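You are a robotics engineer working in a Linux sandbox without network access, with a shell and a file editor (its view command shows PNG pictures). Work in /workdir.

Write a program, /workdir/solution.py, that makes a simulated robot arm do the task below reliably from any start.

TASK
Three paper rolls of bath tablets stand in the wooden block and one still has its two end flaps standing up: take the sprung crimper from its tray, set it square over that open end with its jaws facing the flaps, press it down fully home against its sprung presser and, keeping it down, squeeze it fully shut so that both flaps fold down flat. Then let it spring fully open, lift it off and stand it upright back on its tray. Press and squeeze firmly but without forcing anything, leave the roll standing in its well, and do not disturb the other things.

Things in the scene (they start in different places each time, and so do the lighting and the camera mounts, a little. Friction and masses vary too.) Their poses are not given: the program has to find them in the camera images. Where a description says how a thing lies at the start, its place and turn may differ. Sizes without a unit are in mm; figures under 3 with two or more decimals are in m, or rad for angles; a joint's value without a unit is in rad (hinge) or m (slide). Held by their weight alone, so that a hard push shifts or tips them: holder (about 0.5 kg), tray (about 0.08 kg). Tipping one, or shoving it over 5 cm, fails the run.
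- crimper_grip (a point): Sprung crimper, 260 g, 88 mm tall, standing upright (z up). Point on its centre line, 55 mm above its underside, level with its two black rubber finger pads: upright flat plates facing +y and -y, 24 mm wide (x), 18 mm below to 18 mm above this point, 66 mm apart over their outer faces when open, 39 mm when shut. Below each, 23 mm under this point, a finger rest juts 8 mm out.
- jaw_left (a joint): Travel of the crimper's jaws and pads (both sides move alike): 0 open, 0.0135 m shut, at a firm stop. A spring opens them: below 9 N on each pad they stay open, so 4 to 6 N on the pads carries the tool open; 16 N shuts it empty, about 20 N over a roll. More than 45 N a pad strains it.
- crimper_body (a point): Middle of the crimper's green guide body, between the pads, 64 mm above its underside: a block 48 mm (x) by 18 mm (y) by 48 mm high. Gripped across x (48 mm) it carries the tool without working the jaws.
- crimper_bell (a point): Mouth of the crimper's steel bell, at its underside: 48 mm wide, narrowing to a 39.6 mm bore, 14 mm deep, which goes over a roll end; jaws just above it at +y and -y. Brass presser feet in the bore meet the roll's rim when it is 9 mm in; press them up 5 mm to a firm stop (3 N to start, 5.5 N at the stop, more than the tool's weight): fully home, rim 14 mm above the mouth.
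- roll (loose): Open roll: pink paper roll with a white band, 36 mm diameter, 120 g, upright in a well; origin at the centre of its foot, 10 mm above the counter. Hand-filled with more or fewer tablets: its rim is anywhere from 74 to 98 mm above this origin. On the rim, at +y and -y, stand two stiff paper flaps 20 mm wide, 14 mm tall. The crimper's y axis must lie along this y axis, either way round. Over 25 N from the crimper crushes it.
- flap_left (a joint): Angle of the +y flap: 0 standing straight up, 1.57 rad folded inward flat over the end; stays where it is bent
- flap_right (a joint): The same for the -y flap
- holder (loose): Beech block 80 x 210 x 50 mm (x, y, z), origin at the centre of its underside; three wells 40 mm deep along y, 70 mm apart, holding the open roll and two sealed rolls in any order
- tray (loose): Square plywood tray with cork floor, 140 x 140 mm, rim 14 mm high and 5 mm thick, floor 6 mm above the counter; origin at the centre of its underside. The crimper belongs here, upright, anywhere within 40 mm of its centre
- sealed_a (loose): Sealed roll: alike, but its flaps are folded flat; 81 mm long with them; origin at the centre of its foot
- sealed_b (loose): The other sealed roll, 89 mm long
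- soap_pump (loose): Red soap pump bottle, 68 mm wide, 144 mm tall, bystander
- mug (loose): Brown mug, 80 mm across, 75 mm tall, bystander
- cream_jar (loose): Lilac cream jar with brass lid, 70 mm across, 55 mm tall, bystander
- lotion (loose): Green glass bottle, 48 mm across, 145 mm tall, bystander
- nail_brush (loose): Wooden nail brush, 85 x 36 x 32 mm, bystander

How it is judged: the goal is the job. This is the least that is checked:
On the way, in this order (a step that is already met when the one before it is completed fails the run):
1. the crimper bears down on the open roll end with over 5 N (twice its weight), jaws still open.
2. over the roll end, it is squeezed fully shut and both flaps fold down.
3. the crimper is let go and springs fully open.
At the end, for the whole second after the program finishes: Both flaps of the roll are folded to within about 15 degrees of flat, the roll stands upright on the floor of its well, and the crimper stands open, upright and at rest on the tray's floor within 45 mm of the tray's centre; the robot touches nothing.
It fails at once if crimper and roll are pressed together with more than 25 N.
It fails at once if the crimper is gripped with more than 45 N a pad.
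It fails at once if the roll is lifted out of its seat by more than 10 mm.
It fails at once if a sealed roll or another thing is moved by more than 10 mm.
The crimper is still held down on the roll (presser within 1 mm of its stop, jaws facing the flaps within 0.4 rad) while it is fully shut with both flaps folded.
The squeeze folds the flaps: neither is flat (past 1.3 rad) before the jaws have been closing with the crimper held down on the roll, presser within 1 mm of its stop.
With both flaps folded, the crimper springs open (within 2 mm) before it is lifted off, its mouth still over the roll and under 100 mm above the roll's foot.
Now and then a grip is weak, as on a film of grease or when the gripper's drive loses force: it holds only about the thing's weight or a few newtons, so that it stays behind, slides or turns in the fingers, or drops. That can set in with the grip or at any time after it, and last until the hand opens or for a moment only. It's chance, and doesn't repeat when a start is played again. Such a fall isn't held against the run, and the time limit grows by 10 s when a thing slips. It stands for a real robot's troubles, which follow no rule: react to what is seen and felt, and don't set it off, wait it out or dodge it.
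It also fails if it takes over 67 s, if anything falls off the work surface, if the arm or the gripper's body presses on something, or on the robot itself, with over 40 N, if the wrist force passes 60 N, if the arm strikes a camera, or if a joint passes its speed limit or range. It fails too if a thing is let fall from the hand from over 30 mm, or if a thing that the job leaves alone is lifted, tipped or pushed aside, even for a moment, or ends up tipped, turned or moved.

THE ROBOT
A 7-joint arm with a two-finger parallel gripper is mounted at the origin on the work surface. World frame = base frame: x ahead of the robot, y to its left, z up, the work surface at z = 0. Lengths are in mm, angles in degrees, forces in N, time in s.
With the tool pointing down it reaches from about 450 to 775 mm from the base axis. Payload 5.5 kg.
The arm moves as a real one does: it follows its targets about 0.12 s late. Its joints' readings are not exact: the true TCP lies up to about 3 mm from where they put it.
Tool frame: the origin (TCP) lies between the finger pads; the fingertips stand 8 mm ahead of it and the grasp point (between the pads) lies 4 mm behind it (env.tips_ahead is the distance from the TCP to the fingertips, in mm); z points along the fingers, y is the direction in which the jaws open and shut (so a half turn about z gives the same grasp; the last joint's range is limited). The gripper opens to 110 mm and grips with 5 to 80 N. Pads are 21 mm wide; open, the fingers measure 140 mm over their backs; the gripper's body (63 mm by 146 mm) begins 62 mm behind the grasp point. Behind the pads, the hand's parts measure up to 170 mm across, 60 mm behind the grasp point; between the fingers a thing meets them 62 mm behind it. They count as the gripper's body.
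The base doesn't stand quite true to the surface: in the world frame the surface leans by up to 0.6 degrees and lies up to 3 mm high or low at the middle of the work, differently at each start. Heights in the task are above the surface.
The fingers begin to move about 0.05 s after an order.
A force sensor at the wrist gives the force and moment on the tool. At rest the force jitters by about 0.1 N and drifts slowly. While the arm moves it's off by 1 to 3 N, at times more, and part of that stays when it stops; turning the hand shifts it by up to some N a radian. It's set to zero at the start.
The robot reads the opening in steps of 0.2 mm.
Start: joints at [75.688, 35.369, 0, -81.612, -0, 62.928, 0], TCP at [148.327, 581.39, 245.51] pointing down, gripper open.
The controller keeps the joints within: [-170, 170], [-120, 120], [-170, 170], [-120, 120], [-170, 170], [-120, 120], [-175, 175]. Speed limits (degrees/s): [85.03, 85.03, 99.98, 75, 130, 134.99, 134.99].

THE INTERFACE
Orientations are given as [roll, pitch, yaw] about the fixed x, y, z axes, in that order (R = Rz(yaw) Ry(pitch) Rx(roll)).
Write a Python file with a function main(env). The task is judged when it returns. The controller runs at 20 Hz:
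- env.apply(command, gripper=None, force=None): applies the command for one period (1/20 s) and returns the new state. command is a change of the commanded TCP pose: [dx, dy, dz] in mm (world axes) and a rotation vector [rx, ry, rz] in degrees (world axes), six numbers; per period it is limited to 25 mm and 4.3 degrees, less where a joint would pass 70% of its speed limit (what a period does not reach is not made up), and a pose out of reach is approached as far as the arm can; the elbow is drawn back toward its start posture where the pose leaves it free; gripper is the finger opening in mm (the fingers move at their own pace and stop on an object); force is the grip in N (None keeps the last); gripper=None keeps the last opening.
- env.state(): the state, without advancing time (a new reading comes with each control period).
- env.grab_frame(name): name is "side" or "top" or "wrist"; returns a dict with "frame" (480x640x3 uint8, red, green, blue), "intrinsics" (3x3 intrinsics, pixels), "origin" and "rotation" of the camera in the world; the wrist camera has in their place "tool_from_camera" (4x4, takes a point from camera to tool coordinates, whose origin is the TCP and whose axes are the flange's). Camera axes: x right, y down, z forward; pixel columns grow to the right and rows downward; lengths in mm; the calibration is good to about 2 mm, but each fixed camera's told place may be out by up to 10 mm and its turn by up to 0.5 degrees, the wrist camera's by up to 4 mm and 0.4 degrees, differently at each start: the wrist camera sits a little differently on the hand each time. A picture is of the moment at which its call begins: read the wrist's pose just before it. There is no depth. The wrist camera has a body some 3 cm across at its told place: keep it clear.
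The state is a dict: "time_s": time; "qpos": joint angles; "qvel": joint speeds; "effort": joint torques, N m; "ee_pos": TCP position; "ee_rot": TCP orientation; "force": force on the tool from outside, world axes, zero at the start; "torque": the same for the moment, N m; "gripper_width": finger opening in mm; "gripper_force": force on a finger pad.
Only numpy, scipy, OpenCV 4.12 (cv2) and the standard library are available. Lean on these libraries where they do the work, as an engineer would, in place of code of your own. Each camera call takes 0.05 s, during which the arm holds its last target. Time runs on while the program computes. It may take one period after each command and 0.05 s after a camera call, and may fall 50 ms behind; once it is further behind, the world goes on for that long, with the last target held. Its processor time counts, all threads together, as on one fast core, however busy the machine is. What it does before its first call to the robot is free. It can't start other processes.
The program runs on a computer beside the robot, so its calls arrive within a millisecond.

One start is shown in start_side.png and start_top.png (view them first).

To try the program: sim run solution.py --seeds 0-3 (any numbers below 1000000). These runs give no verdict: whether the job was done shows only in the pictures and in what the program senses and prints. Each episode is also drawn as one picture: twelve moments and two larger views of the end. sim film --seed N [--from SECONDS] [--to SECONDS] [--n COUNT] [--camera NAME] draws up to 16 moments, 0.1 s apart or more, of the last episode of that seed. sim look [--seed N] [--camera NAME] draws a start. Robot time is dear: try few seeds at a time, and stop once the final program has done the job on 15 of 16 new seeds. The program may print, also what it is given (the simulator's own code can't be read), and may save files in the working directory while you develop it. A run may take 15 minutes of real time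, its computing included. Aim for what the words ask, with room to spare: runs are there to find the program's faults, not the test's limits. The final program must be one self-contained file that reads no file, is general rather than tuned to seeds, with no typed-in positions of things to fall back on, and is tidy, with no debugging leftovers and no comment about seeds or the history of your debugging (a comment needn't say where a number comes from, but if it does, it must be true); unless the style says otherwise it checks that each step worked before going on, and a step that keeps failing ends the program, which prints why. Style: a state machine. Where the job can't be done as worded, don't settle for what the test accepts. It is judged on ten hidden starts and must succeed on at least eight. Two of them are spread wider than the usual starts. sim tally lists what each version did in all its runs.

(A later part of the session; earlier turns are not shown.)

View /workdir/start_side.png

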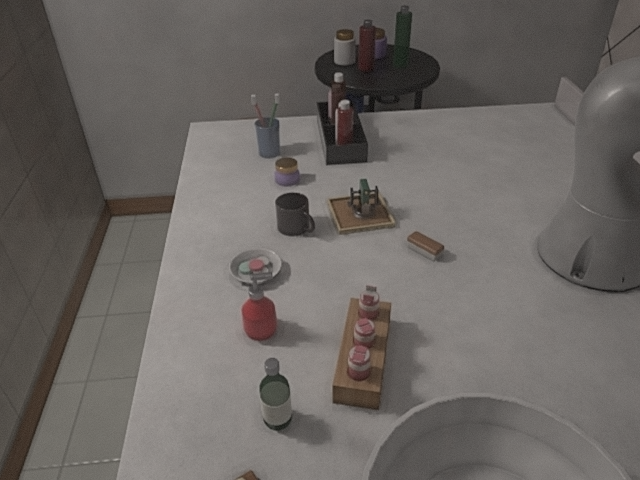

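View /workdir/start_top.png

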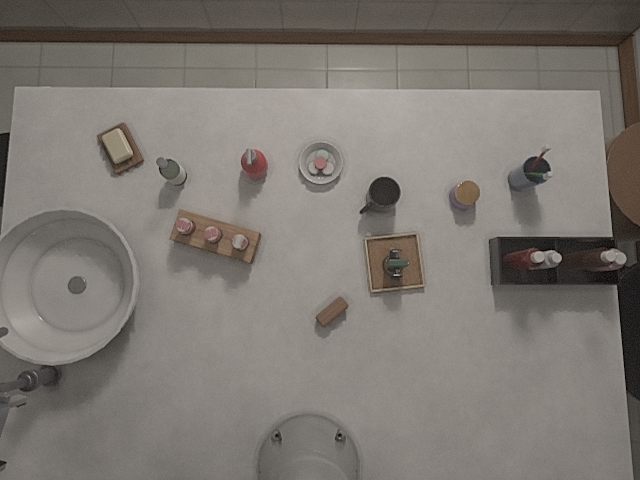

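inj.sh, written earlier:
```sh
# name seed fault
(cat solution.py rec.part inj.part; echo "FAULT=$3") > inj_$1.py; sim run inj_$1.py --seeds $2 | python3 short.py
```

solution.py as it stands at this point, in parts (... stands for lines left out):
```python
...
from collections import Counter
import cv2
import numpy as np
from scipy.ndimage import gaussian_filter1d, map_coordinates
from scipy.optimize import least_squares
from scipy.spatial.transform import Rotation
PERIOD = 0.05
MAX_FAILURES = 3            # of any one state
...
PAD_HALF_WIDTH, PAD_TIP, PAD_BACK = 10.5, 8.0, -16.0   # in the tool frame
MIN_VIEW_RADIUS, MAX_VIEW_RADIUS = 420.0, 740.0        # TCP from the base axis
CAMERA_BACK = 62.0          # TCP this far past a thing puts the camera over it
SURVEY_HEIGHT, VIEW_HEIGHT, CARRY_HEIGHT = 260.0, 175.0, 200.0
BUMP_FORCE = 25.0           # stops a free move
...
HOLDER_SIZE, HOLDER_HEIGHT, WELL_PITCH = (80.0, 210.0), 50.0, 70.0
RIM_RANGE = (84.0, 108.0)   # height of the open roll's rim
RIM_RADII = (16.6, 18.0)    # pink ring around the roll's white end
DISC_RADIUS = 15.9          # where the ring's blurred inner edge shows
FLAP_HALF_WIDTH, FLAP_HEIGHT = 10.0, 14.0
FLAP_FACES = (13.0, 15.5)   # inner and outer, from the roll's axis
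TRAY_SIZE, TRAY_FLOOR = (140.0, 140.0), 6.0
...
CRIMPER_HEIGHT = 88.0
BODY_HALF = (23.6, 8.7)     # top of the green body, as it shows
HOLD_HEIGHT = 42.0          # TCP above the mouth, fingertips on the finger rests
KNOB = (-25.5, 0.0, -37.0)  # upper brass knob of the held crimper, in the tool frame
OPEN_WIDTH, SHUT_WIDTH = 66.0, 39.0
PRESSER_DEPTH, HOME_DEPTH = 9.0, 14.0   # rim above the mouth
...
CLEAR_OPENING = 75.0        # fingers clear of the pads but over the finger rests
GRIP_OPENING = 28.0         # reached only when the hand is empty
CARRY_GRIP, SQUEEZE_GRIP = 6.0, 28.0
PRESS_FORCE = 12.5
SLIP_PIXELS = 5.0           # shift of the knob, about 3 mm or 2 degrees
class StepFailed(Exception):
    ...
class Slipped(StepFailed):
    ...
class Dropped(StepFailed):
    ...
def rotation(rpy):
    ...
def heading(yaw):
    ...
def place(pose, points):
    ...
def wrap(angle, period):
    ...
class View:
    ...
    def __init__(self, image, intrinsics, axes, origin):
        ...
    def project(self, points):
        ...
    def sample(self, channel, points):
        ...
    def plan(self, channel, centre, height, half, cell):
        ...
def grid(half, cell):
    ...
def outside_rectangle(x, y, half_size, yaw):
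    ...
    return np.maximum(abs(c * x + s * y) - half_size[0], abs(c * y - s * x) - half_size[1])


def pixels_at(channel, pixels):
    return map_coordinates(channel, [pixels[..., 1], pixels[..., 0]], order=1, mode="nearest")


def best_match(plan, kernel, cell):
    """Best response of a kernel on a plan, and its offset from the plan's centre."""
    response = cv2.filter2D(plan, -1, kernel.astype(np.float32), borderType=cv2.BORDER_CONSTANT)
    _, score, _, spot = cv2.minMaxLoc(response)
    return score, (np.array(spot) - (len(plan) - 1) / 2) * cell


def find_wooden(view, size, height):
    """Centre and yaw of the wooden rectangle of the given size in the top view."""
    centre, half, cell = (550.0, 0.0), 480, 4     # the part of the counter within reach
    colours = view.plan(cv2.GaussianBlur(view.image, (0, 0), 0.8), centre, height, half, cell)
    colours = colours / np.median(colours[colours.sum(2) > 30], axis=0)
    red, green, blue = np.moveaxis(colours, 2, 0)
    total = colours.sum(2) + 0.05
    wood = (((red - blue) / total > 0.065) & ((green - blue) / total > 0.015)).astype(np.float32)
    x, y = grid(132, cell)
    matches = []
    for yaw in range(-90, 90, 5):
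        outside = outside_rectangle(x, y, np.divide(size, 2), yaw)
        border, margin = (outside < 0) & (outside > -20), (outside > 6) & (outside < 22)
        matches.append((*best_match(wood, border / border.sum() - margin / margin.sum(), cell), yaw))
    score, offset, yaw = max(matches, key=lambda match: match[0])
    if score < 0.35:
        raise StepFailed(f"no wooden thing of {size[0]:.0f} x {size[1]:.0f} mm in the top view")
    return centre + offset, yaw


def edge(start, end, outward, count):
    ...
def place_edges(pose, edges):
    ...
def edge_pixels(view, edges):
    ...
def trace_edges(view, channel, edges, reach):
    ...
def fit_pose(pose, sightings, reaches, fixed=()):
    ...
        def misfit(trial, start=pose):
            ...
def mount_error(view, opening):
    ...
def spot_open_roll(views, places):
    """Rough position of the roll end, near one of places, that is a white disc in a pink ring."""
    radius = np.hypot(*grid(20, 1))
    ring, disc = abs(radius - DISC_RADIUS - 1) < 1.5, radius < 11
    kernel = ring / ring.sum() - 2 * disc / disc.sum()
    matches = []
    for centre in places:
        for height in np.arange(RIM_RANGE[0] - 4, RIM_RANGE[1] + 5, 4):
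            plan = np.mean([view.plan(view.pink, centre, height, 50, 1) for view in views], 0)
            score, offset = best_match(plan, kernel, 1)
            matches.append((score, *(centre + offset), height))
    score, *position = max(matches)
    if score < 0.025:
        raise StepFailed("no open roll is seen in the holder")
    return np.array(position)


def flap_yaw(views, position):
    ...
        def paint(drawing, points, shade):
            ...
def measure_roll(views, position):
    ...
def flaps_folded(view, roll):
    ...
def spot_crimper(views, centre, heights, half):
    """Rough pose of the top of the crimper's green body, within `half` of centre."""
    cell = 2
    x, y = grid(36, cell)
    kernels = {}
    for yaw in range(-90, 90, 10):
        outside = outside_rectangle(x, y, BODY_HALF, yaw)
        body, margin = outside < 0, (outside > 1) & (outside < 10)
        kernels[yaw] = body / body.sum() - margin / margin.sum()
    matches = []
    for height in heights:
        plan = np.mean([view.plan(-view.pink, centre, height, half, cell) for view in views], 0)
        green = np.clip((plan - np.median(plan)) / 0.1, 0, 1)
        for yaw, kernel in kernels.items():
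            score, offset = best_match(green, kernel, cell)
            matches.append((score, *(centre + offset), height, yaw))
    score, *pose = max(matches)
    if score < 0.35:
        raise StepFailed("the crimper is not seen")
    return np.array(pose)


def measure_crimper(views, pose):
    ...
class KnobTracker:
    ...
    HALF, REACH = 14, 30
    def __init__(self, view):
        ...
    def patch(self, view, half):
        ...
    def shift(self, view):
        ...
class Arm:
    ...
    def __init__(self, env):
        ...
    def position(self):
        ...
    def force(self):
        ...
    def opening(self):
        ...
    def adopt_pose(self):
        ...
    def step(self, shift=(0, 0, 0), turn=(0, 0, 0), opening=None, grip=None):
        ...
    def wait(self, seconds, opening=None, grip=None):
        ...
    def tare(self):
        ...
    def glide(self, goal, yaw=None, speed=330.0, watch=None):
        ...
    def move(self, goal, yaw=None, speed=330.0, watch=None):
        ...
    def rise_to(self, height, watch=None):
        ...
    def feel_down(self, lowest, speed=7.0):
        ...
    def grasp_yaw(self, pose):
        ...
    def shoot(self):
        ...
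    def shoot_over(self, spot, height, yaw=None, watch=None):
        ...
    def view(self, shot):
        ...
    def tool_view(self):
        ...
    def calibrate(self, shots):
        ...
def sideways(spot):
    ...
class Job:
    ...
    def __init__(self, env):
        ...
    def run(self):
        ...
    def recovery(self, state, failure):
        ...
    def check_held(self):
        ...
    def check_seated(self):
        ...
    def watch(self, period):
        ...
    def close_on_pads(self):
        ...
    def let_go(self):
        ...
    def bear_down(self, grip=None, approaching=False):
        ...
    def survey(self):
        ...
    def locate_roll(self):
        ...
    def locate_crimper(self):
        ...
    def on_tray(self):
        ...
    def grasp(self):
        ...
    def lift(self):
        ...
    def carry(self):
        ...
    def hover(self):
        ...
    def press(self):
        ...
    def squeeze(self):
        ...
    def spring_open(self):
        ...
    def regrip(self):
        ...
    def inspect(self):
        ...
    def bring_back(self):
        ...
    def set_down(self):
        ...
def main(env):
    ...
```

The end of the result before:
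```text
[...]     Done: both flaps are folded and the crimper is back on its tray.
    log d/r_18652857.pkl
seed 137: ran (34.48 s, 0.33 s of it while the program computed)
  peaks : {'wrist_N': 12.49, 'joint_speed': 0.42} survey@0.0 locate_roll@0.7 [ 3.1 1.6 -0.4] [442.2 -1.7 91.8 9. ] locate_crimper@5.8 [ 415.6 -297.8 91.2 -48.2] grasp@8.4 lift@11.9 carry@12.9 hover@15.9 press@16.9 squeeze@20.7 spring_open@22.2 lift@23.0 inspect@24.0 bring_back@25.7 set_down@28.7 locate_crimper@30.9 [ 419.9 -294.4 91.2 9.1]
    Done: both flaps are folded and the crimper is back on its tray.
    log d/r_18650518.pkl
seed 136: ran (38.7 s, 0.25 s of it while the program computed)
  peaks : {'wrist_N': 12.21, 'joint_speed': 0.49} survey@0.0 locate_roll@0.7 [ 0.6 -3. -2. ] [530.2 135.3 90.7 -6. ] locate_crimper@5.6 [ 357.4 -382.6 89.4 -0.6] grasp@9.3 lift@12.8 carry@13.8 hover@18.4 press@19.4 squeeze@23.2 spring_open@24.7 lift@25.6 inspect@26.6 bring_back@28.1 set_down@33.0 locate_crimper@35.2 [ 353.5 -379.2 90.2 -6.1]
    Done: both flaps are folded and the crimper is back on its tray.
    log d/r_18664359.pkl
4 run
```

```bash
cd /workdir; cat > t6.py <<'E'
import pickle,glob
from solution import *
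radius = np.hypot(*grid(20, 1));ring, disc = abs(radius - DISC_RADIUS - 1) < 1.5, radius < 11
for fn in sorted(glob.glob('d/r_179*')+glob.glob('d/r_180*')+glob.glob('d/r_181*')+glob.glob('d/r_186*')):
    S,F=pickle.load(open(fn,'rb'));x=F[0];h=find_wooden(View(x['frame'],x['intrinsics'],rotation(x['rotation']),x['origin']),HOLDER_SIZE,50)
    x=F[2];T=np.array(x['tool_from_camera']);R=rotation(x['st']['ee_rot']);v=View(x['frame'],x['intrinsics'],R@T[:3,:3],x['st']['ee_pos']+R@T[:3,3])
    true=[s for s in S if s['gripper_width']<39.2][0]['ee_pos'][:2];out=[]
    for clip in (1,.08):
        t=f=-1
        for i in(-1,0,1):
            c=h[0]+i*70*heading(h[1]+90)
            for z in range(80,113,4):
                p=np.minimum(v.plan(v.pink,c,z,50,1),clip);r=cv2.filter2D(p,-1,(ring/ring.sum()-2*disc/disc.sum()).astype(np.float32),borderType=cv2.BORDER_CONSTANT)
                X,Y=grid(50,1);near=np.hypot(X+c[0]-true[0],Y+c[1]-true[1])<16
                t=max(t,np.where(near,r,-1).max());f=max(f,r[~near].max())
        out+=[t,f]
    print(np.round(out,3))
E
python3 t6.py
bash inj.sh e 7 "('hover',1,0.3,99,67,.06)"; bash inj.sh f 11 "('bring_back',1,0.9,99,67,.3)"; bash inj.sh g 2 "('carry',1,0.55,99,67,.3)";  bash inj.sh h 10 "('carry',1,2.0,99,67,.04)"
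```

```text
[0.054 0.026 0.051 0.021]
[0.052 0.036 0.049 0.033]
[0.063 0.031 0.057 0.024]
[0.057 0.026 0.056 0.024]
[0.052 0.03  0.044 0.02 ]
[0.054 0.025 0.051 0.023]
[0.064 0.03  0.061 0.028]
[0.05  0.024 0.044 0.019]
[0.055 0.021 0.052 0.014]
[0.053 0.024 0.047 0.014]
[0.045 0.024 0.042 0.022]
[0.07  0.03  0.069 0.026]
[0.047 0.021 0.042 0.016]
[0.066 0.017 0.063 0.014]
[0.056 0.038 0.056 0.033]

seed 7: ran (36.38 s, 0.23 s of it while the program computed)
  peaks : {'wrist_N': 12.39, 'joint_speed': 0.45} survey@0.0 locate_roll@0.7 [-0.6 -0.7 0.9] [604.4 136.1 87.7 -6. ] locate_crimper@5.8 [ 465.7 -245.4 90.6 -77.9] grasp@8.6 lift@12.0 carry@13.0 hover@16.7 press@17.8 squeeze@21.6 spring_open@23.1 lift@23.9 inspect@24.9 bring_back@26.5 set_down@30.6 locate_crimper@32.8 [ 463.3 -244.1 90.2 -5.5]
    Done: both flaps are folded and the crimper is back on its tray.
    log d/r_18716218.pkl
1 run

seed 11: ran (35.81 s, 0.36 s of it while the program computed)
  peaks : {'wrist_N': 12.32, 'joint_speed': 0.5} survey@0.0 locate_roll@0.7 [-3.8 1.5 -1.3] [518.9 -56.9 89.5 21. ] locate_crimper@5.9 [ 395.4 -287.4 89.2 3.2] grasp@8.3 lift@11.8 carry@12.8 hover@15.6 press@16.7 squeeze@20.5 spring_open@22.0 lift@22.8 inspect@23.9 bring_back@25.4
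        INJECT ('bring_back', 1, 0.9, 99, 67, 0.3) 26.39
             bring_back failed: the crimper slipped in the fingers (8 pixels) bring_back@26.5
             bring_back failed: the crimper left the fingers locate_crimper@26.9 [ 523.2 -385.1 39.2 -17. ]
             locate_crimper failed: the crimper has fallen over locate_crimper@31.2 [ 522.9 -385.1 39.4 -17.1]
             locate_crimper failed: the crimper has fallen over locate_crimper@32.8 [ 523. -385.2 40. -17. ]
             locate_crimper failed: the crimper has fallen over
    Giving up: locate_crimper failed 3 times, last because the crimper has fallen over.
    log d/r_18755425.pkl
1 run

seed 2: ran (54.67 s, 0.42 s of it while the program computed)
  peaks : {'wrist_N': 12.4, 'joint_speed': 0.53} survey@0.0 locate_roll@0.7 [-3.6 0.8 -0.4] [541.5 127.1 92.8 -6. ] locate_crimper@5.5 [ 535. -291.1 89.9 -44.4] grasp@8.4 lift@12.0 carry@13.0
        INJECT ('carry', 1, 0.55, 99, 67, 0.3) 13.64
             carry failed: the crimper slipped in the fingers (8 pixels) bring_back@13.7
             bring_back failed: the crimper left the fingers locate_crimper@14.1 [ 530.9 -286.7 88.6 -44.4] locate_roll@18.5 [541.5 127.2 92.3 -6. ] locate_crimper@23.6 [ 530.7 -286.5 89.5 -44.2] grasp@26.5 lift@30.0 carry@31.0 hover@34.8 press@35.8 squeeze@39.7 spring_open@41.1 lift@42.0 inspect@43.0 bring_back@44.5 set_down@48.8 locate_crimper@51.1 [ 531. -298.4 89.1 -5.8]
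    Done: both flaps are folded and the crimper is back on its tray.
    log d/r_18816485.pkl
1 run

seed 10: ran (50.4 s, 0.25 s of it while the program computed)
  peaks : {'wrist_N': 12.31, 'joint_speed': 0.48} survey@0.0 locate_roll@0.7 [-2.8 -2.2 -1.9] [548. 292.3 96.6 24. ] locate_crimper@5.5 [ 598.4 -206.8 92.8 3.7] grasp@9.0 lift@12.6 carry@13.6
        INJECT ('carry', 1, 2.0, 99, 67, 0.04) 15.65
             carry failed: the crimper slipped in the fingers (8 pixels) bring_back@15.8 set_down@18.1 locate_crimper@19.7 [ 600.4 -199.2 91.5 9.2] grasp@21.9 lift@25.2 carry@26.2 hover@30.4 press@31.4 squeeze@35.2 spring_open@36.6 lift@37.5 inspect@38.5 bring_back@40.0 set_down@44.6 locate_crimper@46.9 [ 600.6 -199.2 91.4 23.8]
    Done: both flaps are folded and the crimper is back on its tray.
    log d/r_18862874.pkl
1 run
```

```bash
cd /workdir; sim film --seed 11 --from 26.3 --to 28 --n 12 --camera side; python3 - <<'E'
s=open('t6.py').read()
s=s.replace("for clip in (1,.08):","for n in (4,6):").replace("p=np.minimum(v.plan(v.pink,c,z,50,1),clip);r=cv2.filter2D(p,-1,(ring/ring.sum()-2*disc/disc.sum()).astype(np.float32),borderType=cv2.BORDER_CONSTANT)",
"p=v.plan(v.pink,c,z,50,1);gx,gy=grid(20,1);sec=np.floor(np.arctan2(gy,gx)/2/np.pi*n)%n;r=np.min([cv2.filter2D(p,-1,((ring&(sec==k))/(ring&(sec==k)).sum()-disc/disc.sum()).astype(np.float32),borderType=cv2.BORDER_CONSTANT) for k in range(n)],0)")
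open('t6.py','w').write(s)
E
python3 t6.py; ls -t pics | head -1; cp pics/$(ls -t pics | head -1) m.png
```

View /workdir/m.png

```text
picture: /workdir/pics/part_2_11.png
[0.045 0.016 0.036 0.002]
[0.033 0.012 0.034 0.007]
[0.047 0.014 0.037 0.003]
[0.034 0.013 0.029 0.006]
[0.038 0.024 0.031 0.002]
[0.054 0.023 0.042 0.004]
[0.04  0.016 0.035 0.002]
[0.031 0.013 0.029 0.006]
[0.047 0.013 0.037 0.001]
[0.041 0.02  0.033 0.004]
[0.041 0.024 0.037 0.01 ]
[0.053 0.016 0.047 0.006]
[0.05  0.026 0.037 0.001]
[0.054 0.014 0.043 0.003]
[0.041 0.021 0.031 0.009]
part_2_11.png
```

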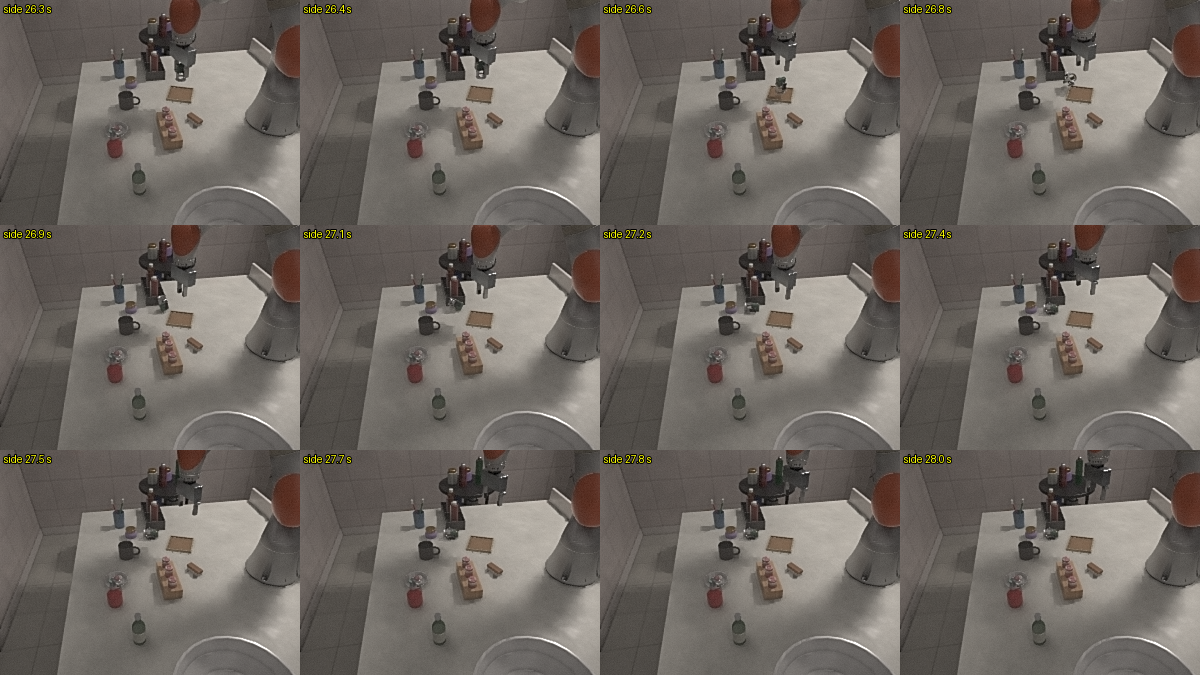

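```bash
cd /workdir; python3 - <<'E'
s=open('solution.py').read()
def rep(a,b):
    global s
    assert s.count(a)==1,a
    s=s.replace(a,b)
rep('''def best_match(plan, kernel, cell):
    """Best response of a kernel on a plan, and its offset from the plan's centre."""
    response = cv2.filter2D(plan, -1, kernel.astype(np.float32), borderType=cv2.BORDER_CONSTANT)
    _, score, _, spot = cv2.minMaxLoc(response)
''','''def contrast_kernel(plus, minus):
    """Kernel that gives the mean over one mask less the mean over another."""
    return (plus / plus.sum() - minus / minus.sum()).astype(np.float32)


def best_match(plan, kernels, cell):
    """Where the weakest of the kernels responds best: the score and the offset from the centre."""
    responses = [cv2.filter2D(plan, -1, kernel, borderType=cv2.BORDER_CONSTANT) for kernel in kernels]
    _, score, _, spot = cv2.minMaxLoc(np.min(responses, axis=0))
''')
rep("best_match(wood, border / border.sum() - margin / margin.sum(), cell)","best_match(wood, [contrast_kernel(border, margin)], cell)")
rep('''    radius = np.hypot(*grid(20, 1))
    ring, disc = abs(radius - DISC_RADIUS - 1) < 1.5, radius < 11
    kernel = ring / ring.sum() - 2 * disc / disc.sum()
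''','''    x, y = grid(20, 1)
    radius, sector = np.hypot(x, y), np.degrees(np.arctan2(y, x)) % 360 // 60
    ring, disc = abs(radius - DISC_RADIUS - 1) < 1.5, radius < 11
    kernels = [contrast_kernel(ring & (sector == i), disc) for i in range(6)]
''')
rep("best_match(plan, kernel, 1)","best_match(plan, kernels, 1)")
rep("if score < 0.025:","if score < 0.015:")
rep('''        body, margin = outside < 0, (outside > 1) & (outside < 10)
        kernels[yaw] = body / body.sum() - margin / margin.sum()
''','''        kernels[yaw] = contrast_kernel(outside < 0, (outside > 1) & (outside < 10))
''')
rep("best_match(green, kernel, cell)","best_match(green, [kernel], cell)")
open('solution.py','w').write(s)
E
python3 t5.py | tail -6; bash inj.sh e 7 "('hover',1,0.25,99,67,.16)"; bash inj.sh i 3 "('press',1,0.3,99,67,99)"; cat solution.py
```

```text
(1, 1, 1) 11 [0.8, 0.73, 0.54, 1.0, 0.03, 0.04, 0.97, -0.01, 0.74, 0.78, 0.12, 0.13] open flaps max 0.01 [0. 0. 0. 0. 0. 0. 0. 0.]
(0.5, 0.5, 0.5) 11 [0.77, 0.74, 0.49, 1.0, 0.03, 0.03, 0.9, -0.01, 0.68, 0.68, 0.11, 0.12] open flaps max 0.01 [0.2 0.2 0.9 0.  0.1 0.1 0.6 0.9]
(1.3, 1.2, 1.0) 11 [0.82, 0.74, 0.55, 1.0, 0.03, 0.04, 0.97, -0.01, 0.75, 0.71, 0.12, 0.12] open flaps max 0.01 [0.2 0.1 1.9 0.  0.1 0.1 0.3 0.3]
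(0.9, 1, 0.9) 11 [0.78, 0.73, 0.53, 1.0, 0.03, 0.04, 0.97, -0.01, 0.74, 0.71, 0.12, 0.13] open flaps max 0.01 [0.1 0.2 0.4 0.  0.2 0.1 0.5 0.5]
(1, 0.92, 1.05) 11 [0.82, 0.73, 0.53, 1.0, 0.03, 0.04, 0.97, -0.01, 0.74, 0.72, 0.12, 0.13] open flaps max 0.01 [0.1 0.2 0.2 0.  0.1 0.1 0.5 0.7]
holder tray crimperTop pads spot1 spot3 rim open spotC crimp fold fold

seed 7: ran (36.47 s, 0.37 s of it while the program computed)
  peaks : {'wrist_N': 12.33, 'joint_speed': 0.45} survey@0.0 locate_roll@0.7 [-0.6 -0.7 0.9] [604.4 136.1 87.6 -6. ] locate_crimper@5.9 [ 465.7 -245.3 90.6 -77.6] grasp@8.7 lift@12.1 carry@13.1 hover@16.8 press@17.9 squeeze@21.7 spring_open@23.2 lift@24.0 inspect@25.0 bring_back@26.6 set_down@30.7 locate_crimper@32.9 [ 463.2 -244.1 89.6 -5.7]
    Done: both flaps are folded and the crimper is back on its tray.
    log d/r_18990814.pkl
1 run

seed 3: ran (37.43 s, 0.38 s of it while the program computed)
  peaks : {'wrist_N': 12.86, 'joint_speed': 0.68} survey@0.0 locate_roll@0.7 [-0.3 0.4 1.6] [504.2 -5.2 101.2 33. ] locate_crimper@6.2 [ 438.9 -289.6 87.9 56.6] grasp@9.0 lift@12.6 carry@13.6 hover@16.6 press@17.6
        INJECT ('press', 1, 0.3, 99, 67, 99) 17.93
             press failed: the crimper slipped in the fingers (23 pixels) regrip@18.5 press@22.1 squeeze@23.5 spring_open@24.9 lift@25.8 inspect@26.8 bring_back@28.3 set_down@31.5 locate_crimper@33.9 [ 444.5 -299.8 87.8 32.9]
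    Done: both flaps are folded and the crimper is back on its tray.
    log d/r_19023661.pkl
1 run
"""Crimp the open roll of bath tablets and put the crimper back on its tray.

Lengths are in mm, angles in degrees, forces in N.  The hand points straight
down; its `yaw` is the heading of the tool's x axis.
"""
from collections import Counter

import cv2
import numpy as np
from scipy.ndimage import gaussian_filter1d, map_coordinates
from scipy.optimize import least_squares
from scipy.spatial.transform import Rotation

PERIOD = 0.05
MAX_FAILURES = 3            # of any one state

# Robot
PAD_HALF_WIDTH, PAD_TIP, PAD_BACK = 10.5, 8.0, -16.0   # in the tool frame
MIN_VIEW_RADIUS, MAX_VIEW_RADIUS = 420.0, 740.0        # TCP from the base axis
CAMERA_BACK = 62.0          # TCP this far past a thing puts the camera over it
SURVEY_HEIGHT, VIEW_HEIGHT, CARRY_HEIGHT = 260.0, 175.0, 200.0
BUMP_FORCE = 25.0           # stops a free move

# Holder, rolls and tray
HOLDER_SIZE, HOLDER_HEIGHT, WELL_PITCH = (80.0, 210.0), 50.0, 70.0
RIM_RANGE = (84.0, 108.0)   # height of the open roll's rim
RIM_RADII = (16.6, 18.0)    # pink ring around the roll's white end
DISC_RADIUS = 15.9          # where the ring's blurred inner edge shows
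FLAP_HALF_WIDTH, FLAP_HEIGHT = 10.0, 14.0
FLAP_FACES = (13.0, 15.5)   # inner and outer, from the roll's axis
TRAY_SIZE, TRAY_FLOOR = (140.0, 140.0), 6.0

# Crimper
CRIMPER_HEIGHT = 88.0
BODY_HALF = (23.6, 8.7)     # top of the green body, as it shows
HOLD_HEIGHT = 42.0          # TCP above the mouth, fingertips on the finger rests
KNOB = (-25.5, 0.0, -37.0)  # upper brass knob of the held crimper, in the tool frame
OPEN_WIDTH, SHUT_WIDTH = 66.0, 39.0
PRESSER_DEPTH, HOME_DEPTH = 9.0, 14.0   # rim above the mouth

# Handling
CLEAR_OPENING = 75.0        # fingers clear of the pads but over the finger rests
GRIP_OPENING = 28.0         # reached only when the hand is empty
CARRY_GRIP, SQUEEZE_GRIP = 6.0, 28.0
PRESS_FORCE = 12.5
SLIP_PIXELS = 5.0           # shift of the knob, about 3 mm or 2 degrees


class StepFailed(Exception):
    """A step did not give the result that it checks for."""


class Slipped(StepFailed):
    """The crimper has moved between the fingers."""


class Dropped(StepFailed):
    """The crimper has left the fingers."""


# ---------------------------------------------------------------- geometry

def rotation(rpy):
    return Rotation.from_euler("xyz", rpy, degrees=True).as_matrix()


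def heading(yaw):
    return np.array([np.cos(np.radians(yaw)), np.sin(np.radians(yaw))])


def place(pose, points):
    """World positions of points given in the frame of pose (x, y, z, yaw)."""
    return np.asarray(points, float) @ rotation([0, 0, pose[3]]).T + pose[:3]


def wrap(angle, period):
    return (angle + period / 2) % period - period / 2


# ------------------------------------------------------------------ vision

class View:
    """A picture and the pose of the camera that took it."""

    def __init__(self, image, intrinsics, axes, origin):
        self.image = image
        self.intrinsics = np.asarray(intrinsics)
        self.axes = axes
        self.origin = np.asarray(origin, float)
        # Most of any picture is grey counter, which gives the colour of the light.
        sample = image[::8, ::8].reshape(-1, 3) + 1.0
        light = np.median(sample / sample.mean(1, keepdims=True), axis=0)
        red, green, blue = (channel / np.float32(gain) for channel, gain in zip(cv2.split(image), light))
        self.chroma = red - 2 * green + blue
        # About +0.2 on pink paper, -0.15 on the crimper's body, 0 on wood and grey.
        self.pink = self.chroma / (cv2.blur(red + green + blue, (5, 5)) + 30)

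    def project(self, points):
        local = (np.asarray(points, float) - self.origin) @ self.axes
        focal = np.diag(self.intrinsics)[:2]
        return local[..., :2] / local[..., 2:] * focal + self.intrinsics[:2, 2]

    def sample(self, channel, points):
        return pixels_at(channel, self.project(points))

    def plan(self, channel, centre, height, half, cell):
        """The channel as a map of a level square: columns along x, rows along y."""
        x, y = grid(half, cell)
        points = np.stack([x + centre[0], y + centre[1], np.full_like(x, height)], -1)
        return cv2.remap(channel, self.project(points).astype(np.float32), None,
                         cv2.INTER_LINEAR)


def grid(half, cell):
    ticks = np.arange(-half, half + cell / 2, cell, dtype=float)
    return np.meshgrid(ticks, ticks)


def outside_rectangle(x, y, half_size, yaw):
    """How far points lie outside a turned rectangle about the origin."""
    c, s = heading(yaw)
    return np.maximum(abs(c * x + s * y) - half_size[0], abs(c * y - s * x) - half_size[1])


def pixels_at(channel, pixels):
    return map_coordinates(channel, [pixels[..., 1], pixels[..., 0]], order=1, mode="nearest")


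def contrast_kernel(plus, minus):
    """Kernel that gives the mean over one mask less the mean over another."""
    return (plus / plus.sum() - minus / minus.sum()).astype(np.float32)


def best_match(plan, kernels, cell):
    """Where the weakest of the kernels responds best: the score and the offset from the centre."""
    responses = [cv2.filter2D(plan, -1, kernel, borderType=cv2.BORDER_CONSTANT) for kernel in kernels]
    _, score, _, spot = cv2.minMaxLoc(np.min(responses, axis=0))
    return score, (np.array(spot) - (len(plan) - 1) / 2) * cell


def find_wooden(view, size, height):
    """Centre and yaw of the wooden rectangle of the given size in the top view."""
    centre, half, cell = (550.0, 0.0), 480, 4     # the part of the counter within reach
    colours = view.plan(cv2.GaussianBlur(view.image, (0, 0), 0.8), centre, height, half, cell)
    colours = colours / np.median(colours[colours.sum(2) > 30], axis=0)
    red, green, blue = np.moveaxis(colours, 2, 0)
    total = colours.sum(2) + 0.05
    wood = (((red - blue) / total > 0.065) & ((green - blue) / total > 0.015)).astype(np.float32)
    x, y = grid(132, cell)
    matches = []
    for yaw in range(-90, 90, 5):
        outside = outside_rectangle(x, y, np.divide(size, 2), yaw)
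        border, margin = (outside < 0) & (outside > -20), (outside > 6) & (outside < 22)
        matches.append((*best_match(wood, [contrast_kernel(border, margin)], cell), yaw))
    score, offset, yaw = max(matches, key=lambda match: match[0])
    if score < 0.35:
        raise StepFailed(f"no wooden thing of {size[0]:.0f} x {size[1]:.0f} mm in the top view")
    return centre + offset, yaw


def edge(start, end, outward, count):
    """Samples along a straight model edge: rows of (point, tangent, outward)."""
    start, end = np.array(start, float), np.array(end, float)
    tangent = (end - start) / np.linalg.norm(end - start)
    return np.array([[start + t * (end - start), tangent, outward]
                     for t in np.linspace(0.18, 0.82, count)])


def place_edges(pose, edges):
    placed = edges @ rotation([0, 0, pose[3]]).T
    placed[:, 0] += pose[:3]
    return placed


def edge_pixels(view, edges):
    """Where model edges fall in a view, and their outward normals there."""
    pixels = view.project(edges[:, 0])
    normals = (view.project(edges[:, 0] + edges[:, 1]) - pixels)[:, ::-1] * [1, -1]
    outward = view.project(edges[:, 0] + edges[:, 2]) - pixels
    normals *= np.sign((outward * normals).sum(1))[:, None]
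    return pixels, normals / (np.linalg.norm(normals, axis=1, keepdims=True) + 1e-9)


def trace_edges(view, channel, edges, reach):
    """Pixels near the model edges where the channel rises most steeply outward."""
    pixels, normals = edge_pixels(view, edges)
    steps = np.arange(-reach - 2, reach + 2.1, 0.25)
    profiles = pixels_at(channel, pixels[:, None] + steps[:, None] * normals[:, None])
    slopes = gaussian_filter1d(profiles, 3, axis=1, order=1)[:, 8:-8]
    return pixels + steps[8:-8][slopes.argmax(1), None] * normals, normals


def fit_pose(pose, sightings, reaches, fixed=()):
    """Refine (x, y, z, yaw) on sightings (view, channel, model edges).

    The coordinates listed in `fixed` stay as they are.  Returns the pose and
    the share of edge samples within a pixel of the model.
    """
    pose = np.array(pose, float)
    stiffness = np.array([100 if i in fixed else 0.02 for i in range(4)])
    for reach in reaches:
        traces = [trace_edges(view, channel, place_edges(pose, edges), reach)
                  for view, channel, edges in sightings]

        def misfit(trial, start=pose):
            gaps = [((view.project(place(trial, edges[:, 0])) - pixels) * normals).sum(1)
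                    for (view, _, edges), (pixels, normals) in zip(sightings, traces)]
            return np.concatenate(gaps + [(trial - start) * stiffness])

        fit = least_squares(misfit, pose, loss="soft_l1", f_scale=0.4, max_nfev=8)
        pose = fit.x
    return pose, np.mean(abs(fit.fun[:-4]) < 1.0)


def mount_error(view, opening):
    """Shift of the wrist camera from its told place, from the finger pads it sees.

    The view is in the tool frame.
    """
    edges = []
    for y in (opening / 2, -opening / 2):
        corner = (PAD_HALF_WIDTH, y, PAD_TIP)
        edges += [edge((-PAD_HALF_WIDTH, y, PAD_TIP), corner, (0, 0, 1), 10),
                  edge(corner, (PAD_HALF_WIDTH, y, PAD_BACK), (1, 0, 0), 10)]
    edges = np.concatenate(edges)
    brightness = np.log(view.image.mean(2, dtype=np.float32) + 10)
    shifts = np.mgrid[-6:6.1, -6:6.1, -6:6.1].reshape(3, -1).T
    _, normals = edge_pixels(view, edges)
    pixels = view.project(edges[:, 0] + shifts[:, None])
    contrast = pixels_at(brightness, pixels + 2 * normals) - pixels_at(brightness, pixels - 2 * normals)
    start = shifts[np.clip(contrast, -0.3, 0.3).sum(1).argmax()]
    pose, agreement = fit_pose([*start, 0], [(view, brightness, edges)], (3, 2), fixed=[3])
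    if agreement < 0.7:
        raise StepFailed("the finger pads are not seen clearly")
    return -pose[:3]


def spot_open_roll(views, places):
    """Rough position of the roll end, near one of places, that is a white disc in a pink ring."""
    x, y = grid(20, 1)
    radius, sector = np.hypot(x, y), np.degrees(np.arctan2(y, x)) % 360 // 60
    ring, disc = abs(radius - DISC_RADIUS - 1) < 1.5, radius < 11
    kernels = [contrast_kernel(ring & (sector == i), disc) for i in range(6)]
    matches = []
    for centre in places:
        for height in np.arange(RIM_RANGE[0] - 4, RIM_RANGE[1] + 5, 4):
            plan = np.mean([view.plan(view.pink, centre, height, 50, 1) for view in views], 0)
            score, offset = best_match(plan, kernels, 1)
            matches.append((score, *(centre + offset), height))
    score, *position = max(matches)
    if score < 0.015:
        raise StepFailed("no open roll is seen in the holder")
    return np.array(position)


def flap_yaw(views, position):
    """Yaw of the roll at which a drawing of its rim and flaps best fits the views."""
    half, cell = 30, 0.5
    x, y = grid(half, cell)
    radius = np.hypot(x, y)
    ring = ((radius > RIM_RADII[0]) & (radius < RIM_RADII[1])).astype(np.uint8) * 255
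    inner, outer = (np.array([(u, v, w) for u in (-FLAP_HALF_WIDTH, FLAP_HALF_WIDTH)
                              for w in (0, FLAP_HEIGHT)]) for v in FLAP_FACES)
    yaws = np.arange(-90.0, 90.0, 3.0)
    misfit = np.zeros(len(yaws))
    for view in views:
        camera = view.origin - position
        seen = np.clip(view.plan(view.pink, position, position[2], half, cell) / 0.16, 0, 1)
        # The roll's side shows on the camera's side of the rim and is left out.
        side = (radius > RIM_RADII[1]) & (np.hypot(x - camera[0] / 20, y - camera[1] / 20) < radius)
        side &= np.hypot(x - camera[0] / 12, y - camera[1] / 12) < RIM_RADII[1] + 4

        def paint(drawing, points, shade):
            level = camera[:2] + (points - camera)[:, :2] * camera[2] / (camera[2] - points[:, 2:])
            hull = cv2.convexHull(((level + half) / cell * 16).astype(np.int32))
            cv2.fillConvexPoly(drawing, hull, shade, shift=4)

        for i, yaw in enumerate(yaws):
            drawing = ring.copy()
            for turn in (rotation([0, 0, yaw]), rotation([0, 0, yaw + 180])):
                paint(drawing, np.vstack([inner, outer]) @ turn.T, 255)
                if camera @ turn[:, 1] < FLAP_FACES[0]:      # a flap is white inside
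                    paint(drawing, inner @ turn.T, 0)
            misfit[i] += ((cv2.GaussianBlur(drawing, (0, 0), 1.5) / 255 - seen)[~side] ** 2).sum()
    return yaws[gaussian_filter1d(misfit, 1, mode="wrap").argmin()]


def measure_roll(views, position):
    """Centre of the open roll's rim and its yaw.  The last view is from overhead."""
    angles = [a + side for side in (0, 180) for a in range(-42, 43, 6)]   # clear of the flaps
    arcs = np.array([[[*DISC_RADIUS * heading(a), 0], [*heading(a + 90), 0], [*heading(a), 0]]
                     for a in angles])
    sightings = [(view, view.chroma, arcs) for view in views]
    pose = np.r_[position, flap_yaw(views, position)]
    pose, _ = fit_pose(pose, sightings, (5, 3, 2), fixed=[3])
    pose, agreement = fit_pose(pose, sightings[-1:], (3, 2), fixed=[2, 3])
< truncated lines 317-494 >
...oal *= np.clip(np.linalg.norm(goal), MIN_VIEW_RADIUS, MAX_VIEW_RADIUS) / np.linalg.norm(goal)
        self.move([*goal, height], yaw, watch=watch)
        return self.shoot()

    def view(self, shot):
        picture, axes, position = shot
        mount = np.asarray(picture["tool_from_camera"])
        return View(picture["frame"], picture["intrinsics"], axes @ mount[:3, :3],
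                    position + axes @ (mount[:3, 3] + self.camera_shift))

    def tool_view(self):
        return self.view((self.env.grab_frame("wrist"), np.eye(3), np.zeros(3)))

    def calibrate(self, shots):
        """Find the camera's shift; blending the pictures evens out what lies behind the pads."""
        blend = np.mean([picture["frame"] for picture, _, _ in shots], axis=0, dtype=np.float32)
        picture = {**shots[0][0], "frame": blend}
        self.camera_shift += mount_error(self.view((picture, np.eye(3), np.zeros(3))), self.opening)


def sideways(spot):
    """Unit vector across the line from the base to a spot."""
    return np.array([-spot[1], spot[0]]) / np.hypot(spot[0], spot[1])


# ----------------------------------------------------------- state machine

class Job:
    """Each state is a method that checks its own result and returns the next state."""

    def __init__(self, env):
        self.env = env
        self.arm = Arm(env)
        self.holder = self.holder_yaw = self.tray = None
        self.tray_top = None        # height of the crimper's top when it stands on the tray
        self.roll = None            # rim centre and yaw
        self.crimper = None         # centre and yaw of its top, where last seen or left
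        self.seen_from_top = None   # the crimper's place in the top view, until it is measured
        self.dropped = False        # its place is known only roughly
        self.pad_shots = []         # for calibrating the camera; None once that is done
        self.knob = None            # tracker, while the crimper is held
        self.slide = 0.0            # how far the crimper may hang below its place in the hand
        self.squeezed = False       # shut fully on the roll
        self.crimped = False        # and the flaps seen flat

    def run(self):
        failures = Counter()
        state = self.survey
        while state:
            name = state.__name__
            print(f"{self.arm.state['time_s']:5.1f} s  {name}")
            try:
                state = state()
            except StepFailed as failure:
                print(f"         {name} failed: {failure}")
                failures[name] += 1
                if failures[name] >= MAX_FAILURES:
                    print(f"Giving up: {name} failed {MAX_FAILURES} times, last because {failure}.")
                    return
                state = self.recovery(state, failure)
        print("Done: both flaps are folded and the crimper is back on its tray.")

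    def recovery(self, state, failure):
        """The state that follows a failed one."""
        slipped = isinstance(failure, Slipped)
        if isinstance(failure, Dropped):
            self.knob, self.dropped = None, True
            self.crimper = np.array([*self.arm.position[:2], CRIMPER_HEIGHT, self.arm.yaw])
            if not self.squeezed:
                self.roll = None        # the fall may have shifted the holder
            return self.locate_crimper
        if state == self.lift:
            return self.set_down
        if state == self.hover and slipped:
            return self.hover           # the roll is the nearest thing to rest it on
        if state in (self.squeeze, self.spring_open) or (state == self.press and slipped):
            return self.regrip
        if state == self.inspect and not self.squeezed:
            return self.carry
        if state == self.press:
            self.roll = None
        if self.knob:
            return self.bring_back
        if state in (self.grasp, self.regrip, self.set_down):
            return self.locate_crimper
        return state

    # Watching the held crimper

    def check_held(self):
        if self.arm.opening < (GRIP_OPENING + SHUT_WIDTH) / 2:
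            raise Dropped("the crimper left the fingers")

    def check_seated(self):
        self.check_held()
        shift = self.knob.shift(self.arm.tool_view())
        if shift > SLIP_PIXELS:
            self.slide = min(shift, 40.0)
            raise Slipped(f"the crimper slipped in the fingers ({shift:.0f} pixels)")

    def watch(self, period):
        """While carrying: feel every period and look now and then, unless it has slipped already."""
        if period % 6 == 5 and not self.slide:
            self.check_seated()
        else:
            self.check_held()

    def close_on_pads(self):
        self.arm.wait(0.35, GRIP_OPENING, CARRY_GRIP)
        if abs(self.arm.opening - OPEN_WIDTH) > 2:
            width = self.arm.opening
            self.let_go()
            raise StepFailed(f"the fingers closed to {width:.0f} mm, not on the open pads")
        self.knob, self.slide = KnobTracker(self.arm.tool_view()), 0.0

    def let_go(self):
        self.arm.wait(0.35, CLEAR_OPENING, CARRY_GRIP)
        self.knob = None

    def bear_down(self, grip=None, approaching=False):
        """One period of pressing on the roll, giving way to sideways forces."""
        force = self.arm.force
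        yielding = 0.03 * (force[:2] - np.clip(force[:2], -1, 1))
        sinking = 0.7 if approaching else 0.018 * (PRESS_FORCE - force[2])
        self.arm.step((*np.clip(yielding, -0.3, 0.3), -sinking), grip=grip)

    # States

    def survey(self):
        """Find the holder, the tray and the crimper roughly in the top view."""
        picture = self.env.grab_frame("top")
        top = View(picture["frame"], picture["intrinsics"], rotation(picture["rotation"]),
                   picture["origin"])
        self.holder, self.holder_yaw = find_wooden(top, HOLDER_SIZE, HOLDER_HEIGHT)
        self.tray, _ = find_wooden(top, TRAY_SIZE, 2 * TRAY_FLOOR)
        self.crimper = spot_crimper([top], self.tray, [TRAY_FLOOR + CRIMPER_HEIGHT], 80)
        self.seen_from_top = self.crimper[:2]
        self.pad_shots.append(self.arm.shoot())
        self.arm.rise_to(self.arm.target[2] + 50)
        return self.locate_roll

    def locate_roll(self):
        """Pick out the open roll and measure it with the wrist camera."""
        arm = self.arm
        arm.rise_to(SURVEY_HEIGHT)
        arm.step(opening=110.0)
        shots = [arm.shoot_over(self.holder - 50 * heading(self.holder_yaw + 180), SURVEY_HEIGHT,
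                                180 + self.holder_yaw)]
        wells = [self.holder + i * WELL_PITCH * heading(self.holder_yaw + 90) for i in (-1, 0, 1)]
        spot = spot_open_roll([arm.view(shots[0])], wells)[:2]
        shots.append(arm.shoot_over(spot + 50 * sideways(spot), VIEW_HEIGHT + 10))
        shots.append(arm.shoot_over(spot, VIEW_HEIGHT))
        if self.pad_shots is not None:
            self.pad_shots += shots
            arm.calibrate(self.pad_shots)
            self.pad_shots = None
        views = [arm.view(shot) for shot in shots]
        self.roll = measure_roll(views, spot_open_roll(views, [spot]))
        return self.locate_crimper

    def locate_crimper(self):
        """Measure the standing crimper with the wrist camera and decide what is left to do."""
        arm = self.arm
        height = max(VIEW_HEIGHT, self.crimper[2] + 70)
        arm.rise_to(height)
        arm.step(opening=110.0)
        heights = [self.crimper[2]]
        if self.dropped:
            spot = self.crimper[:2]
            views = [arm.view(arm.shoot_over(spot + side * 30 * sideways(spot), SURVEY_HEIGHT + 30))
                     for side in (-1, 1)]
            self.crimper = spot_crimper(views, spot, np.arange(48, 200, 20), 140)
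            height, heights = max(VIEW_HEIGHT, self.crimper[2] + 70), self.crimper[2] + [-10, 0, 10]
        spot, yaw = self.crimper[:2], arm.grasp_yaw(self.crimper)
        views = [arm.view(arm.shoot_over(spot + side * 22 * sideways(spot), height, yaw))
                 for side in (1, -1)]
        self.crimper = measure_crimper(views, spot_crimper(views, spot, heights, 70))
        self.dropped = False
        if self.crimper[2] < CRIMPER_HEIGHT - 12:
            raise StepFailed("the crimper has fallen over")
        if self.seen_from_top is not None:      # the top camera is off alike for both things
            self.tray = self.tray + self.crimper[:2] - self.seen_from_top
            self.tray_top, self.seen_from_top = self.crimper[2], None
        if self.crimped and self.on_tray():
            return None
        return self.grasp if self.crimped or self.roll is not None else self.locate_roll

    def on_tray(self):
        return (np.linalg.norm(self.crimper[:2] - self.tray) < 30
                and abs(self.crimper[2] - CRIMPER_HEIGHT - TRAY_FLOOR) < 10)

    def grasp(self):
        """Put the fingertips on the finger rests and take the pads lightly."""
        arm = self.arm
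        spot, rests = self.crimper[:2], self.crimper[2] - CRIMPER_HEIGHT + HOLD_HEIGHT
        arm.step(opening=CLEAR_OPENING, grip=CARRY_GRIP)
        arm.glide([*spot, self.crimper[2] + 25], arm.grasp_yaw(self.crimper))
        arm.wait(0.1)
        arm.move([*spot, rests + 7], speed=150)
        if not arm.feel_down(rests - 8):
            raise StepFailed("the fingertips did not meet the finger rests")
        self.close_on_pads()
        return self.lift

    def lift(self):
        """Raise the crimper slowly off what it stands on and see that it comes along."""
        self.arm.glide(self.arm.target + [0, 0, 20], speed=40, watch=self.watch)
        self.arm.wait(0.1)
        self.check_seated()
        if self.crimped:
            return self.bring_back
        return self.inspect if self.squeezed else self.carry

    def carry(self):
        """Bring the crimper square over the open roll, high above the other things."""
        arm = self.arm
        arm.rise_to(CARRY_HEIGHT, self.watch)
        arm.glide([*self.roll[:2], CARRY_HEIGHT], arm.grasp_yaw(self.roll), 280, self.watch)
        self.check_held()
        return self.hover

    def hover(self):
        """Come to rest with the mouth just above the flaps and zero the force there."""
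        arm = self.arm
        height = min(arm.target[2], self.roll[2] + HOLD_HEIGHT + FLAP_HEIGHT + 5 + self.slide)
        arm.move([*self.roll[:2], height], speed=150, watch=self.watch)
        arm.tare()
        self.crimper = self.roll + [0, 0, CRIMPER_HEIGHT - PRESSER_DEPTH, 0]
        return self.press

    def press(self):
        """Lower the bell over the roll until it touches, then press the presser to its stop."""
        arm = self.arm
        touching = steady = 0
        for _ in range(round(10 / PERIOD)):
            self.check_held()
            depth = self.roll[2] + HOLD_HEIGHT - arm.position[2]
            pressing = arm.force[2]
            touching = touching + 1 if pressing > 1.5 else 0
            steady = steady + 1 if pressing > PRESS_FORCE - 2.5 else 0
            if steady == 4 or depth > HOME_DEPTH + 8:
                break
            if touching % 20 == 10:
                self.check_seated()
            self.bear_down(approaching=not touching)
        self.check_seated()
        if steady < 4 or depth < HOME_DEPTH - 5:
            raise StepFailed(f"the bell stopped {depth:.0f} mm over the rim at {pressing:.0f} N")
        if arm.opening < OPEN_WIDTH - 2:
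            raise Slipped("the jaws are not open")
        return self.squeeze

    def squeeze(self):
        """Shut the jaws while keeping the crimper down."""
        arm = self.arm
        for grip in np.linspace(CARRY_GRIP, SQUEEZE_GRIP, 20):
            self.bear_down(grip)
        steady = 0
        for _ in range(round(1 / PERIOD)):
            self.bear_down()
            self.check_held()
            done = arm.opening < SHUT_WIDTH + 0.2 and arm.force[2] > PRESS_FORCE - 4
            steady = steady + 1 if done else 0
            if steady == 8:
                self.squeezed = True
                return self.spring_open
        raise StepFailed(f"the pads are {arm.opening:.1f} mm apart, pressed with {arm.force[2]:.0f} N")

    def spring_open(self):
        """Ease the grip so that the spring opens the jaws, still down on the roll."""
        for grip in [*np.linspace(SQUEEZE_GRIP, CARRY_GRIP - 1, 12), *[CARRY_GRIP - 1] * 4]:
            self.bear_down(grip)
        self.arm.step(grip=CARRY_GRIP)
        if self.arm.opening < OPEN_WIDTH - 1:
            raise StepFailed(f"the pads opened to only {self.arm.opening:.1f} mm")
        self.knob = KnobTracker(self.arm.tool_view())
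        return self.lift

    def regrip(self):
        """Open the hand, with the crimper on the roll, and take it afresh."""
        arm = self.arm
        self.let_go()
        for _ in range(round(6 / PERIOD)):
            if arm.force[2] > 4:
                break
            arm.step((0, 0, -0.4))
        else:
            raise StepFailed("the fingertips did not meet the finger rests")
        self.close_on_pads()
        return self.lift if self.squeezed else self.press

    def inspect(self):
        """Look past the crimper at the roll's end."""
        arm = self.arm
        arm.rise_to(CARRY_HEIGHT, self.watch)
        yaw = arm.grasp_yaw(self.roll)
        spot = self.roll[:2] + 10 * heading(yaw)
        if np.linalg.norm(spot + CAMERA_BACK * heading(yaw)) < MIN_VIEW_RADIUS - 10:
            spot = spot - 65 * sideways(spot)       # or the bell would hide it
        shot = arm.shoot_over(spot, CARRY_HEIGHT, yaw, self.watch)
        self.crimped = self.squeezed = flaps_folded(arm.view(shot), self.roll)
        if not self.crimped:
            raise StepFailed("the flaps are not both flat")
        return self.bring_back

    def bring_back(self):
        """Carry the crimper to just above the middle of the tray, more tightly if it has slipped."""
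        arm = self.arm
        if self.slide:
            arm.step(grip=SQUEEZE_GRIP)
        yaw = arm.grasp_yaw([*self.tray, 0, arm.yaw])
        if np.linalg.norm(arm.target[:2] - self.tray) > 45:
            arm.rise_to(CARRY_HEIGHT + self.slide / 2, self.watch)
            arm.glide([*self.tray, arm.target[2]], yaw, 280, self.watch)
        self.crimper = np.array([*self.tray, self.tray_top, yaw])
        hover = self.tray_top - CRIMPER_HEIGHT + HOLD_HEIGHT + 7 + self.slide
        arm.move([*self.tray, hover], yaw, 200, self.watch)
        return self.set_down

    def set_down(self):
        """Lower the crimper until it stands, then open the hand."""
        arm = self.arm
        arm.feel_down(self.crimper[2] - CRIMPER_HEIGHT + HOLD_HEIGHT - 6, speed=10 if self.slide else 7)
        self.let_go()
        arm.glide(arm.target + [0, 0, 55], speed=150)
        return self.locate_crimper


def main(env):
    Job(env).run()
```

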